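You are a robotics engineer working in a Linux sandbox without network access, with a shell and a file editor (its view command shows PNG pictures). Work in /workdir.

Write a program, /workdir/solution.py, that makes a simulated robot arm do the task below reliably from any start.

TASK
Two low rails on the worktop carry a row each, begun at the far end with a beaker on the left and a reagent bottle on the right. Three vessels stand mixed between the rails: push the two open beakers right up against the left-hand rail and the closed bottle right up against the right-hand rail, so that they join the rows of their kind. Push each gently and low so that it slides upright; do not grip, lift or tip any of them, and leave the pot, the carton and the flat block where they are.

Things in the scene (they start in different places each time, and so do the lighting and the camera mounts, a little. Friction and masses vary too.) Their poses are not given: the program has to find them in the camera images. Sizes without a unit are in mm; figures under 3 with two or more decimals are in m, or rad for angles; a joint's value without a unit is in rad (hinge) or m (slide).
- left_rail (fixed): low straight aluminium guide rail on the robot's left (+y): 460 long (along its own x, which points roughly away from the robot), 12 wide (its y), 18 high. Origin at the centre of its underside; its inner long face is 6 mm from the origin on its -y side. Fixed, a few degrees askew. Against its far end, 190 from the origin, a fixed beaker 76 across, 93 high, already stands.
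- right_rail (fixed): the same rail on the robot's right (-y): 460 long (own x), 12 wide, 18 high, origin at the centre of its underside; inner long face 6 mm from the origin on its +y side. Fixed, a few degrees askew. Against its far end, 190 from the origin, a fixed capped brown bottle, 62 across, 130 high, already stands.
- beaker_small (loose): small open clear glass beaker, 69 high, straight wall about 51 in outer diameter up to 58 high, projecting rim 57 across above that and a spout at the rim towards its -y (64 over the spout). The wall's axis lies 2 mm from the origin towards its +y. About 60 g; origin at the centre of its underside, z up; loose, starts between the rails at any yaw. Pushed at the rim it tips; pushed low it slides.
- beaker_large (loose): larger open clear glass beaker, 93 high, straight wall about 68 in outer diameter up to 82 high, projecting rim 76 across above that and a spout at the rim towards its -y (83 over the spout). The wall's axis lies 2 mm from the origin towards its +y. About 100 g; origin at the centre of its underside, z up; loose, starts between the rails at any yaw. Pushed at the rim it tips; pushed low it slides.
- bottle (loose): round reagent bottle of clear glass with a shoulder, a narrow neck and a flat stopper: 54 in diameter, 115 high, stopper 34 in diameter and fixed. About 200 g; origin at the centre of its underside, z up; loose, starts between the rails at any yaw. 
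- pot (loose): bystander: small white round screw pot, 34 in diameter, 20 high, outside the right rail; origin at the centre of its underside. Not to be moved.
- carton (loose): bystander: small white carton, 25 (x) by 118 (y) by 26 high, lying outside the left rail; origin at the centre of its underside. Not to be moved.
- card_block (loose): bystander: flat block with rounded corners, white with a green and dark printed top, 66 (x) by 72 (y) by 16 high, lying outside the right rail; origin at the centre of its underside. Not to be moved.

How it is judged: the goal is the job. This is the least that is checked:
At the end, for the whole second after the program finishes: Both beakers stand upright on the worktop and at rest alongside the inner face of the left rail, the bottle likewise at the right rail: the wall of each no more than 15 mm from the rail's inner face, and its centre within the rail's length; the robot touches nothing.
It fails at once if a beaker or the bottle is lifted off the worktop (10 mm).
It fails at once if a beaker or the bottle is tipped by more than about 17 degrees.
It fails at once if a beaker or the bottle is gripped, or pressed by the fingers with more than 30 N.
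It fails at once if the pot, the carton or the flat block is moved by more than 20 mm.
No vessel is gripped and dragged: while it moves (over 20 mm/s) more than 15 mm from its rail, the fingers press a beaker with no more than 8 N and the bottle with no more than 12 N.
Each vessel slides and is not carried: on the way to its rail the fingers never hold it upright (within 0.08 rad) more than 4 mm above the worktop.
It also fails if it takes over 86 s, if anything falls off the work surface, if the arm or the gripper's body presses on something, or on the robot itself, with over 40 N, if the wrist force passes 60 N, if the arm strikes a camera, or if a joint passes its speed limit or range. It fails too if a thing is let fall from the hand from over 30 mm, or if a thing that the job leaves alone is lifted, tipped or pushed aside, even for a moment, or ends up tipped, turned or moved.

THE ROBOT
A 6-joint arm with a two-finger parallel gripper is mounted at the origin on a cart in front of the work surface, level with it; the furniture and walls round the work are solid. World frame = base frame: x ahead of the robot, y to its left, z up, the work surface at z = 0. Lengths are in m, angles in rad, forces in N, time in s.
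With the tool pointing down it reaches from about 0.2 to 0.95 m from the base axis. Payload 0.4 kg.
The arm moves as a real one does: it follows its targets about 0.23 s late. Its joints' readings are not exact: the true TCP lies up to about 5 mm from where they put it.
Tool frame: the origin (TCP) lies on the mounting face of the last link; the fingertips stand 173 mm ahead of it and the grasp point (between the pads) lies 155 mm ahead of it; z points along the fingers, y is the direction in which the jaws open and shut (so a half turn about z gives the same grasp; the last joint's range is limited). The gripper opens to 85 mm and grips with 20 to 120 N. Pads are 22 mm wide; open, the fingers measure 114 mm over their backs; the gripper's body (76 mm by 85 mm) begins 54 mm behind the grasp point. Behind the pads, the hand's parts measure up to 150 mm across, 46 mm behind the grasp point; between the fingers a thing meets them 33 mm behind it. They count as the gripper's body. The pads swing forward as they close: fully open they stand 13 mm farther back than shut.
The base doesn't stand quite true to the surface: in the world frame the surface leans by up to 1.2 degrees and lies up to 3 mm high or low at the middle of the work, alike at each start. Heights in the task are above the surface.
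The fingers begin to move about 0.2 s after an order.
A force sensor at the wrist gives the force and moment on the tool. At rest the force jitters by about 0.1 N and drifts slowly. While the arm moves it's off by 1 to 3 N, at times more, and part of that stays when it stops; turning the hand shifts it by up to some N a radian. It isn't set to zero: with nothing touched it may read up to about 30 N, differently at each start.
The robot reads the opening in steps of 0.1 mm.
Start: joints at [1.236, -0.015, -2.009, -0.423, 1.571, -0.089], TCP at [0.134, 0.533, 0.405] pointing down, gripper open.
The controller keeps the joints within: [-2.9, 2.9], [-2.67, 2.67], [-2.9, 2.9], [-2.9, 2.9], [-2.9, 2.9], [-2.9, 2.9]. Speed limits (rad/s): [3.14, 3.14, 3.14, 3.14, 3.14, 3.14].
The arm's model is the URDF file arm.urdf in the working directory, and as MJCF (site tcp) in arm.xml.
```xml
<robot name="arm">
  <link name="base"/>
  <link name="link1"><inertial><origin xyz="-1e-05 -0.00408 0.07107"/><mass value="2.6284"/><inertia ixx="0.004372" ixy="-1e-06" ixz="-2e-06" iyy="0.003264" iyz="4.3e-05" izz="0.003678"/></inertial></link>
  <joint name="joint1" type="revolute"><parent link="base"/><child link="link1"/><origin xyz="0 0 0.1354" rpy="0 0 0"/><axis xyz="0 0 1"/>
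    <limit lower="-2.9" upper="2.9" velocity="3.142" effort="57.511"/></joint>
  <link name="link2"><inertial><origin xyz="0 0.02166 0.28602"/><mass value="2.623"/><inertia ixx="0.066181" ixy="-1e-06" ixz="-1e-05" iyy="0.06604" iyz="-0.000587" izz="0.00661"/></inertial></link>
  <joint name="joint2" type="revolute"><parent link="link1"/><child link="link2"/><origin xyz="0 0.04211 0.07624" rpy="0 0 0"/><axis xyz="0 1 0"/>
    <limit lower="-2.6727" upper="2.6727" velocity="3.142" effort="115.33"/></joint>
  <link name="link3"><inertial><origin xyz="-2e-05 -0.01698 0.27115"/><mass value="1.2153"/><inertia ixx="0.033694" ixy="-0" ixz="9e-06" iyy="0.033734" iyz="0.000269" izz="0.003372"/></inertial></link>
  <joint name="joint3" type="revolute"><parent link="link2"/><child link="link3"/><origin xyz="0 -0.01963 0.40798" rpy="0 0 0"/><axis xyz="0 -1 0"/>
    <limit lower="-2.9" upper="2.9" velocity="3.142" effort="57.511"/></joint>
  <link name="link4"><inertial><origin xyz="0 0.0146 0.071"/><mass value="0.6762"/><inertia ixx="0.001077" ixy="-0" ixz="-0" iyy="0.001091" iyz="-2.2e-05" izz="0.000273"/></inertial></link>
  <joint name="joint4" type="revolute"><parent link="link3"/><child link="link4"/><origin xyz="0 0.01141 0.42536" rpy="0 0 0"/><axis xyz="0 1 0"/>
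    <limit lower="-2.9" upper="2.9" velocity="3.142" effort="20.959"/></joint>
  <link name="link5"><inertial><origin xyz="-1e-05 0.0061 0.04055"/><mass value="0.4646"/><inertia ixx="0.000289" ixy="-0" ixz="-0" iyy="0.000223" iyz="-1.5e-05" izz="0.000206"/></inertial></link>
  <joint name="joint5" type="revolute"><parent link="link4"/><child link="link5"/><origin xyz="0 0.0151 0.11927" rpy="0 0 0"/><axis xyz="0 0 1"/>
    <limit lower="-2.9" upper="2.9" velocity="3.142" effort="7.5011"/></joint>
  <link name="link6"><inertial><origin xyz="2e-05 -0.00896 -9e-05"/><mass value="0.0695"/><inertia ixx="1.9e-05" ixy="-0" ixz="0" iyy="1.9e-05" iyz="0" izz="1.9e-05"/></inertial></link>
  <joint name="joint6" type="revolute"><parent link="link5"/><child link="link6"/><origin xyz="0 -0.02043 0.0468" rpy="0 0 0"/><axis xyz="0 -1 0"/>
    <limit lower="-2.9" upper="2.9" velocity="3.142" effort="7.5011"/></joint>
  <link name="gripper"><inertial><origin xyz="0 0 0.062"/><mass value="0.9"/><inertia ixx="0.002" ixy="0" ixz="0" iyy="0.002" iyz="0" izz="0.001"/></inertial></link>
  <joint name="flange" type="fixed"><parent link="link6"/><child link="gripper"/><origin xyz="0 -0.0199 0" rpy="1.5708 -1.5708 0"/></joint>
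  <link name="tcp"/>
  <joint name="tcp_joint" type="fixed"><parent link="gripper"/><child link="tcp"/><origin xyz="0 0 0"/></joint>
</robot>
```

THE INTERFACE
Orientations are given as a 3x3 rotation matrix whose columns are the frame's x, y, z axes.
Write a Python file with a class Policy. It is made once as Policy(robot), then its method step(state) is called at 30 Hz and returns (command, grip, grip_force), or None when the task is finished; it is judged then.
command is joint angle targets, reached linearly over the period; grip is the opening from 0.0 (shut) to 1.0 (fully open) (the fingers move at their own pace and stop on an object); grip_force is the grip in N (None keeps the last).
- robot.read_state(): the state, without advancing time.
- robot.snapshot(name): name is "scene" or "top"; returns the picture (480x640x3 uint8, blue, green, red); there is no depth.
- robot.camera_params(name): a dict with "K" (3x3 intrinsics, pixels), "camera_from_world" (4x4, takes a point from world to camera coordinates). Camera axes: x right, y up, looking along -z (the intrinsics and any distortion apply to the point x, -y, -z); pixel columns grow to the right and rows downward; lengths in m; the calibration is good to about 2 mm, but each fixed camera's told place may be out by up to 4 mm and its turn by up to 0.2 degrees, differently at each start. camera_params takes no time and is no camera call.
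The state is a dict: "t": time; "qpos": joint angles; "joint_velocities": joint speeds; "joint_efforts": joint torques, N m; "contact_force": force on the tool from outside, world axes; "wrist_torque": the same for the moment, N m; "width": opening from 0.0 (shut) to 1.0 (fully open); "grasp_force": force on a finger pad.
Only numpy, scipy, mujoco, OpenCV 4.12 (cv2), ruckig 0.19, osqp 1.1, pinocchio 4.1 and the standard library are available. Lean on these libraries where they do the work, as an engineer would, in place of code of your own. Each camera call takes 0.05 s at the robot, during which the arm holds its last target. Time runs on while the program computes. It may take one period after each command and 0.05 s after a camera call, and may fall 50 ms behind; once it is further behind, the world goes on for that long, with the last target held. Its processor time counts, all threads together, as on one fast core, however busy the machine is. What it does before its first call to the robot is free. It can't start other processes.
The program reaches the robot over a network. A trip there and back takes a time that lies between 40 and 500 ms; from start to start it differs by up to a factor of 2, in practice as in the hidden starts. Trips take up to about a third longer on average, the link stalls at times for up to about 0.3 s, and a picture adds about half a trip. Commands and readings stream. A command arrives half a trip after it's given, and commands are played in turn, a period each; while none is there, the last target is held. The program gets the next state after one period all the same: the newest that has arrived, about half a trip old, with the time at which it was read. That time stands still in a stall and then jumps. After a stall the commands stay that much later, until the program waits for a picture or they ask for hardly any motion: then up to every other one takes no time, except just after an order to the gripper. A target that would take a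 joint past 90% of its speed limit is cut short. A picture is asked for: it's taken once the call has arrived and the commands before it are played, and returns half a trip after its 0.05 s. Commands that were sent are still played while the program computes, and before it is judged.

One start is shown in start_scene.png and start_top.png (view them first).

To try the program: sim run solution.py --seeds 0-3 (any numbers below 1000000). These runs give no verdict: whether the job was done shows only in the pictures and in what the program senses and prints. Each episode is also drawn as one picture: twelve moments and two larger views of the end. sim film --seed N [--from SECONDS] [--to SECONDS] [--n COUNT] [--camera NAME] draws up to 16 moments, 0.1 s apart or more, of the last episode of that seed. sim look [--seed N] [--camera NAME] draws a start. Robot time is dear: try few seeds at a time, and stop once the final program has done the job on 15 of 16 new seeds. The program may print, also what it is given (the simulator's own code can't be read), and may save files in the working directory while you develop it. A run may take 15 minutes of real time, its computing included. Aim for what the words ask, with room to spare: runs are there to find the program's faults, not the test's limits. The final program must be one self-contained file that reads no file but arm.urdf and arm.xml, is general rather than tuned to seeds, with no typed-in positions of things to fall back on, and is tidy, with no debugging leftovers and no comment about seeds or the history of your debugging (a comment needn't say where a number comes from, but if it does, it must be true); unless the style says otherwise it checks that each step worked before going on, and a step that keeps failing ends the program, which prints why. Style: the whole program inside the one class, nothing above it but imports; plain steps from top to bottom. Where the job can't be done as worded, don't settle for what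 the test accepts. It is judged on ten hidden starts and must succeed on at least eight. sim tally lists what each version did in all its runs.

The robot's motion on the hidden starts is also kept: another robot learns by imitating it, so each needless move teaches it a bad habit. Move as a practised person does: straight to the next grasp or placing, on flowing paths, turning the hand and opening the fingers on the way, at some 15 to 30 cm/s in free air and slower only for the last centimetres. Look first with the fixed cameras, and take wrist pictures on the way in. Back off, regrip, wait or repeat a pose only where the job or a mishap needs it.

View /workdir/start_scene.png

View /workdir/start_top.png

```bash
cd /workdir; ls -la; cat arm.xml; sim --help; nproc; which python python3
```

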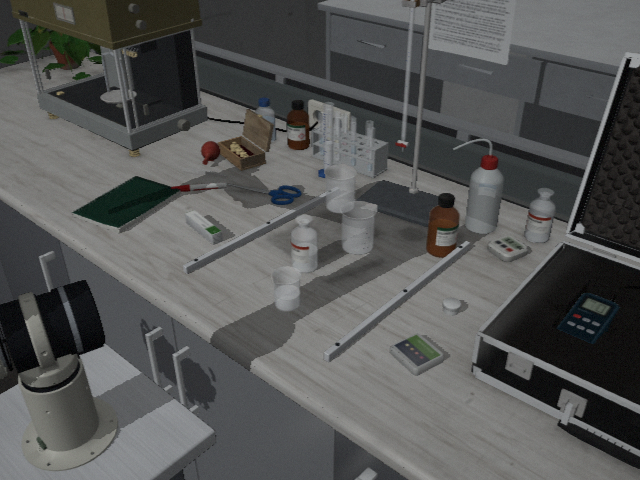

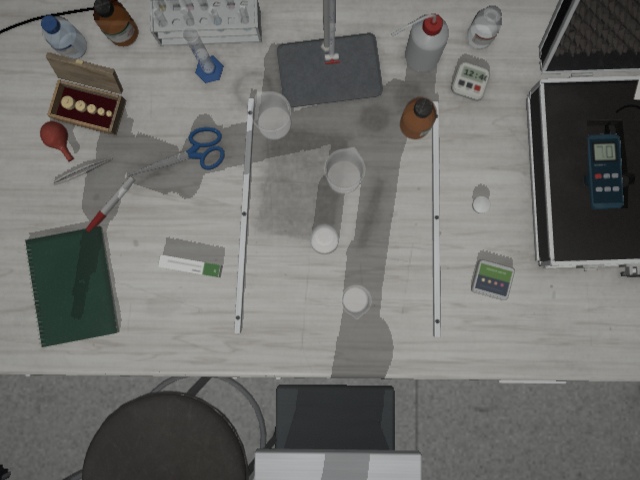

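```text
total 868
drwxr-xr-x  3 agent agent   4096 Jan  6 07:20 .
drwxr-xr-x 23 root  root    4096 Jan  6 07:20 ..
-rw-r--r--  1 agent agent   3024 Jan  1  1970 arm.urdf
-rw-r--r--  1 agent agent   2065 Jan  1  1970 arm.xml
drwxr-xr-x  2 agent agent   4096 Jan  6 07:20 pics
-rw-r--r--  1 agent agent 506485 Jan  1  1970 start_scene.png
-rw-r--r--  1 agent agent 357569 Jan  1  1970 start_top.png
<mujoco model="arm">
  <compiler angle="radian" eulerseq="XYZ"/>
  <worldbody>
    <body name="link1" pos="0 0 0.1354" euler="0 0 0">
      <joint name="joint1" axis="0 0 1" range="-2.9 2.9" armature="0.273"/>
      <inertial pos="-1e-05 -0.00408 0.07107" mass="2.6284" fullinertia="0.004372 0.003264 0.003678 -1e-06 -2e-06 4.3e-05"/>
      <body name="link2" pos="0 0.04211 0.07624" euler="0 0 0">
        <joint name="joint2" axis="0 1 0" range="-2.6727 2.6727" armature="0.505"/>
        <inertial pos="0 0.02166 0.28602" mass="2.623" fullinertia="0.066181 0.06604 0.00661 -1e-06 -1e-05 -0.000587"/>
        <body name="link3" pos="0 -0.01963 0.40798" euler="0 0 0">
          <joint name="joint3" axis="0 -1 0" range="-2.9 2.9" armature="0.174"/>
          <inertial pos="-2e-05 -0.01698 0.27115" mass="1.2153" fullinertia="0.033694 0.033734 0.003372 -0 9e-06 0.000269"/>
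          <body name="link4" pos="0 0.01141 0.42536" euler="0 0 0">
            <joint name="joint4" axis="0 1 0" range="-2.9 2.9" armature="0.0328"/>
            <inertial pos="0 0.0146 0.071" mass="0.6762" fullinertia="0.001077 0.001091 0.000273 -0 -0 -2.2e-05"/>
            <body name="link5" pos="0 0.0151 0.11927" euler="0 0 0">
              <joint name="joint5" axis="0 0 1" range="-2.9 2.9" armature="0.0101"/>
              <inertial pos="-1e-05 0.0061 0.04055" mass="0.4646" fullinertia="0.000289 0.000223 0.000206 -0 -0 -1.5e-05"/>
              <body name="link6" pos="0 -0.02043 0.0468" euler="0 0 0">
                <joint name="joint6" axis="0 -1 0" range="-2.9 2.9" armature="0.00369"/>
                <inertial pos="2e-05 -0.00896 -9e-05" mass="0.0695" fullinertia="1.9e-05 1.9e-05 1.9e-05 -0 0 0"/>
                <body name="gripper" pos="0 -0.0199 0" euler="1.5708 -1.5708 0">
                  <inertial pos="0 0 0.062" mass="0.9" diaginertia="0.002 0.002 0.001"/>
                  <site name="tcp" pos="0 0 0"/>
                </body>
              </body>
            </body>
          </body>
        </body>
      </body>
    </body>
  </worldbody>
</mujoco>usage: sim [-h] {run,look,film,tally} ...

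positional arguments:
  {run,look,film,tally}

options:
  -h, --help            show this help message and exit
4
/bin/python
/bin/python3
```

```bash
cd /workdir; sim run --help; sim look --help; sim film --help; sim tally; sim look --seed 1; ls pics; python -c "
import cv2
for n in ['scene','top']:
    a=cv2.imread(f'start_{n}.png'); 
    c=a[130:400,160:500] if n=='scene' else a[70:350,190:490]
    cv2.imwrite(f'/tmp/{n}.png',cv2.resize(c,None,fx=3.5,fy=3.5,interpolation=cv2.INTER_CUBIC))
"; pip list 2>/dev/null
```

View /tmp/scene.png

View /tmp/top.png

```text
usage: sim run [-h] [--seeds SEEDS] [--film] program

positional arguments:
  program

options:
  -h, --help     show this help message and exit
  --seeds SEEDS
  --film
usage: sim look [-h] [--seed SEED] [--camera CAMERA]

options:
  -h, --help       show this help message and exit
  --seed SEED
  --camera CAMERA
usage: sim film [-h] [--seed SEED] [--from START] [--to STOP] [--n N]
                [--camera CAMERA]

options:
  -h, --help       show this help message and exit
  --seed SEED
  --from START
  --to STOP
  --n N
  --camera CAMERA
no runs yet
picture: /workdir/pics/look_1.png
look_1.png
```

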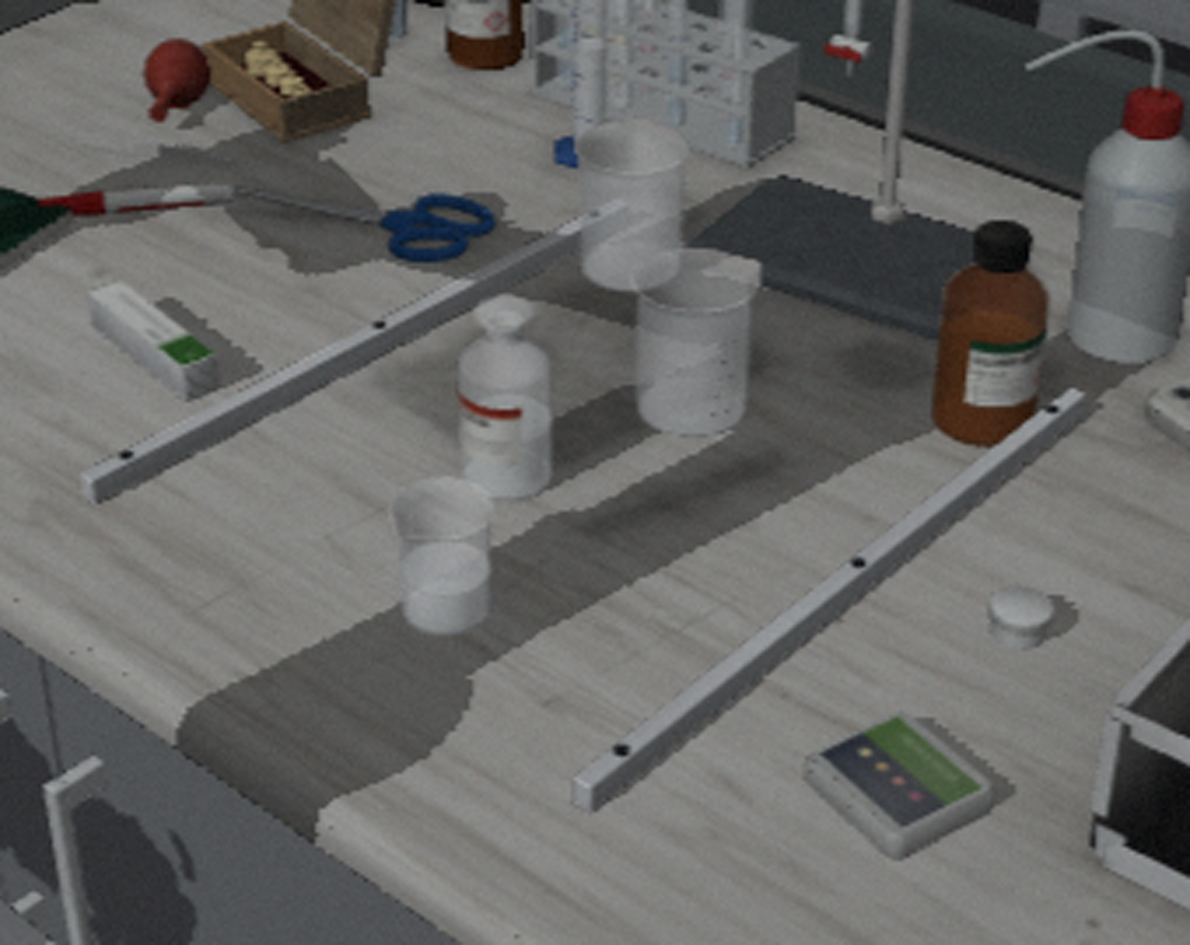

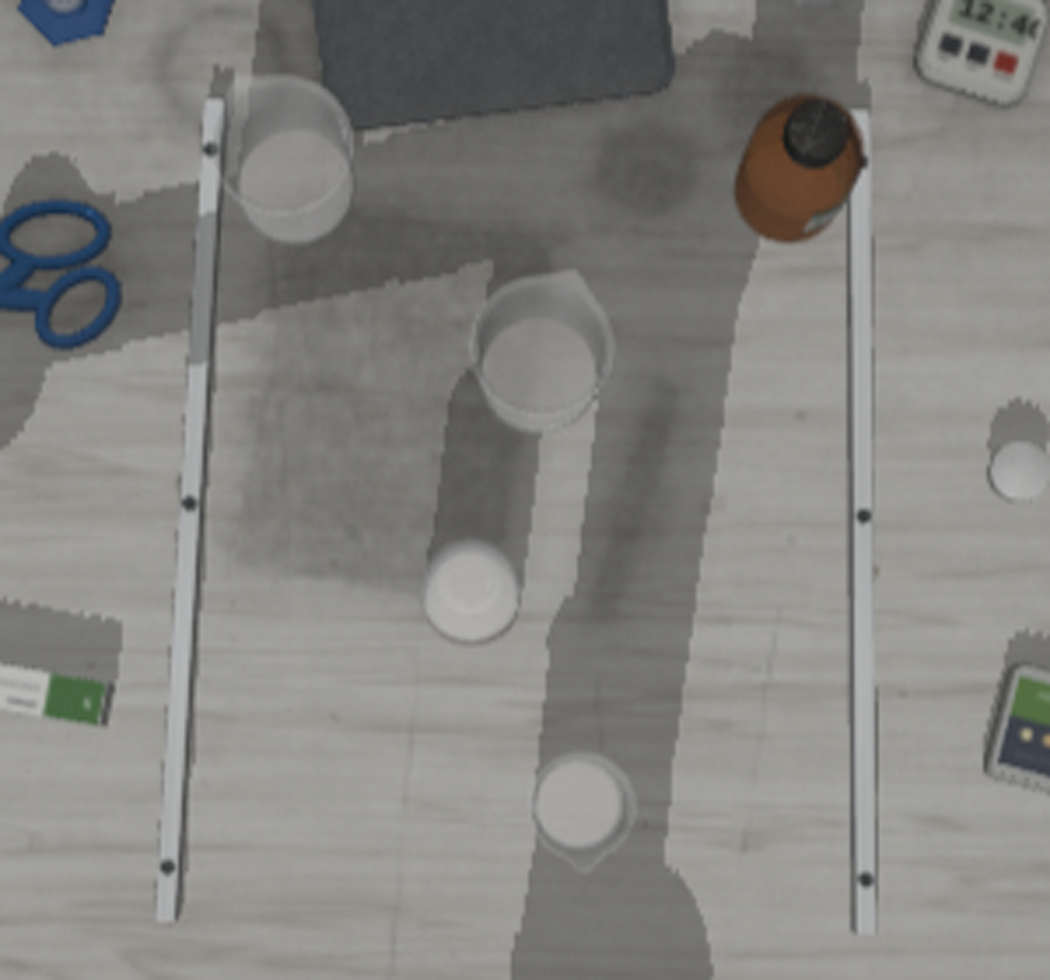

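View /workdir/pics/look_1.png

```bash
cd /workdir; mkdir -p data dev; cat > dev/cap.py <<'E'
import numpy as np, pickle, time, os
class Policy:
    def __init__(s, robot):
        s.r=robot
    def step(s, st):
        d={'st':st}
        for n in ['scene','top']:
            d[n]=[s.r.snapshot(n) for _ in range(2)]; d[n+'_p']=s.r.camera_params(n)
            print(d[n+'_p'], s.r.read_state()['t'])
        print(st)
        k=len(os.listdir('/workdir/data'))
        pickle.dump(d,open(f'/workdir/data/c_{time.time_ns()}.pkl','wb'))
        return None
E
time sim run dev/cap.py --seeds 0-3; ls data pics
```

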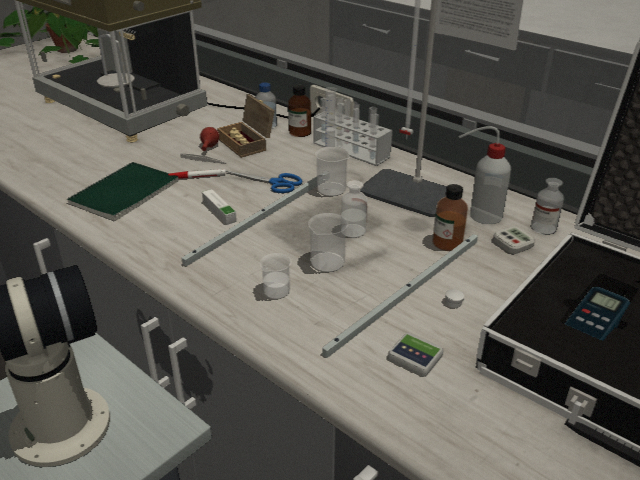

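```text
seed 0: ran (2.41 s)
  peaks (forces smoothed over 0.04 s; joint_speed as a share of its limit): {'wrist_N': 0.64, 'joint_speed': 0.0}
  printed:
    {'K': array([[658.03870498,   0.        , 316.83879299],
           [  0.        , 658.03870498, 242.55628237],
           [  0.        ,   0.        ,   1.        ]]), 'camera_from_world': array([[ 0.66671009, -0.7450896 , -0.01841599, -0.36630435],
           [ 0.43519775,  0.36912031,  0.82119006, -0.25653364],
           [-0.60506246, -0.5555103 ,  0.57035754, -0.97997244],
           [ 0.        ,  0.        ,  0.        ,  1.        ]])} 0.5
    {'K': array([[689.275151  ,   0.        , 331.35401288],
           [  0.        , 689.275151  , 232.92869238],
           [  0.        ,   0.        ,   1.        ]]), 'camera_from_world': array([[ 0.00408819, -0.99992762,  0.01131534,  0.015908  ],
           [ 0.99595592,  0.005087  ,  0.08969905, -0.5636547 ],
           [-0.08975012,  0.01090287,  0.99590464, -1.29814548],
           [ 0.        ,  0.        ,  0.        ,  1.        ]])} 1.025
    {'t': 0.0, 'qpos': array([ 1.23537109, -0.01326435, -2.01231507, -0.41888785,  1.56995338,
           -0.08920914]), 'joint_velocities': array([ 0.00166348, -0.0013309 , -0.0026232 , -0.00171478, -0.00250112,
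           -0.00029391]), 'joint_efforts': array([ 3.86896439e-02, -1.27317219e+01,  1.36348909e+01, -2.82939289e+00,
            8.29695359e-04,  2.91465044e-03]), 'contact_force': array([  6.17651891,  12.06382179, -20.21918389]), 'wrist_torque': array([ 0.31794708, -0.38119824, -0.12883455]), 'grasp_force': 0.0, 'width': 1.0006440281030444}
seed 1: ran (2.16 s)
  peaks (forces smoothed over 0.04 s; joint_speed as a share of its limit): {'wrist_N': 0.64, 'joint_speed': 0.0}
  printed:
    {'K': array([[658.03870498,   0.        , 316.83879299],
           [  0.        , 658.03870498, 242.55628237],
           [  0.        ,   0.        ,   1.        ]]), 'camera_from_world': array([[ 0.67339496, -0.73926735,  0.00479732, -0.37535431],
           [ 0.41635425,  0.38460124,  0.82385134, -0.26872978],
           [-0.61089145, -0.55277995,  0.56678564, -0.95995865],
           [ 0.        ,  0.        ,  0.        ,  1.        ]])} 0.35
    {'K': array([[689.275151  ,   0.        , 331.35401288],
           [  0.        , 689.275151  , 232.92869238],
           [  0.        ,   0.        ,   1.        ]]), 'camera_from_world': array([[-0.01936957, -0.99968317,  0.01607419,  0.00856149],
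           [ 0.99769577, -0.01828048,  0.06533742, -0.53321194],
           [-0.06502287,  0.01730271,  0.99773375, -1.30868825],
           [ 0.        ,  0.        ,  0.        ,  1.        ]])} 0.7833
    {'t': 0.0, 'qpos': array([ 1.23537544, -0.01326036, -2.01232114, -0.41889218,  1.5699546 ,
           -0.08919764]), 'joint_velocities': array([-0.00056534,  0.00024026, -0.00214783, -0.00050751,  0.00370098,
            0.00251834]), 'joint_efforts': array([ 4.02872575e-02, -1.27413827e+01,  1.36385372e+01, -2.82829880e+00,
            8.97077896e-03,  6.82836694e-03]), 'contact_force': array([  1.84970024, -11.36350609,  -5.21008585]), 'wrist_torque': array([-0.11961075,  0.04433186, -0.11842756]), 'grasp_force': 0.0, 'width': 1.0006440281030444}
seed 2: ran (2.53 s)
  peaks (forces smoothed over 0.04 s; joint_speed as a share of its limit): {'wrist_N': 0.64, 'joint_speed': 0.0}
  printed:
    {'K': array([[658.03870498,   0.        , 316.83879299],
           [  0.        , 658.03870498, 242.55628237],
           [  0.        ,   0.        ,   1.        ]]), 'camera_from_world': array([[ 0.67698039, -0.73591316,  0.01137421, -0.37868504],
           [ 0.41584235,  0.39520085,  0.81907962, -0.24694454],
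           [-0.60726657, -0.54977097,  0.57356708, -0.98831577],
           [ 0.        ,  0.        ,  0.        ,  1.        ]])} 0.55
    {'K': array([[689.275151  ,   0.        , 331.35401288],
           [  0.        , 689.275151  , 232.92869238],
           [  0.        ,   0.        ,   1.        ]]), 'camera_from_world': array([[-0.02905303, -0.9995674 ,  0.00457452,  0.02141649],
           [ 0.99588627, -0.02855248,  0.08599585, -0.54690079],
           [-0.08582804,  0.00705414,  0.99628499, -1.32509104],
           [ 0.        ,  0.        ,  0.        ,  1.        ]])} 1.1583
    {'t': 0.0, 'qpos': array([ 1.2353813 , -0.01326021, -2.01231834, -0.41888826,  1.56994987,
           -0.08919415]), 'joint_velocities': array([-0.00096726, -0.00177205,  0.00265404,  0.00078951,  0.00213926,
           -0.00266384]), 'joint_efforts': array([ 3.87161100e-02, -1.27478768e+01,  1.36346030e+01, -2.82953976e+00,
            1.49818754e-03, -5.33912876e-03]), 'contact_force': array([ -0.46008086,  -4.44307762, -17.31502131]), 'wrist_torque': array([ 0.12553886,  0.24770226, -0.06484015]), 'grasp_force': 0.0, 'width': 1.0006440281030444}
seed 3: ran (2.03 s)
  peaks (forces smoothed over 0.04 s; joint_speed as a share of its limit): {'wrist_N': 0.64, 'joint_speed': 0.0}
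  printed:
    {'K': array([[658.03870498,   0.        , 316.83879299],
           [  0.        , 658.03870498, 242.55628237],
           [  0.        ,   0.        ,   1.        ]]), 'camera_from_world': array([[ 0.69737199, -0.71609295,  0.02971861, -0.37185731],
           [ 0.3899703 ,  0.41391221,  0.8225569 , -0.25375783],
           [-0.60132809, -0.56203877,  0.56790576, -0.9819964 ],
           [ 0.        ,  0.        ,  0.        ,  1.        ]])} 0.3167
    {'K': array([[689.275151  ,   0.        , 331.35401288],
           [  0.        , 689.275151  , 232.92869238],
           [  0.        ,   0.        ,   1.        ]]), 'camera_from_world': array([[-0.0125732 , -0.99990914,  0.00486038,  0.01354184],
           [ 0.99726883, -0.01218591,  0.07284487, -0.54488177],
           [-0.07277902,  0.005763  ,  0.99733144, -1.32637662],
           [ 0.        ,  0.        ,  0.        ,  1.        ]])} 0.6917
    {'t': 0.0, 'qpos': array([ 1.23537708, -0.013261  , -2.01232268, -0.41888875,  1.56996046,
           -0.08919993]), 'joint_velocities': array([-0.00149805,  0.00128247,  0.00095717,  0.0014311 , -0.0004504 ,
           -0.00190695]), 'joint_efforts': array([ 3.25499714e-02, -1.27587874e+01,  1.36329433e+01, -2.82127444e+00,
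            4.97471133e-03, -1.08875783e-03]), 'contact_force': array([ 5.65245154, -0.10226506,  0.37251395]), 'wrist_torque': array([-0.00964246, -0.07215272, -0.03332074]), 'grasp_force': 0.0, 'width': 1.0006440281030444}
4 run
data:
c_1799220102854244091.pkl
c_1799220103848522222.pkl
c_1799220103970124305.pkl
c_1799220104231862212.pkl

pics:
look_1.png

real	0m9.591s
user	0m0.033s
sys	0m0.007s
```

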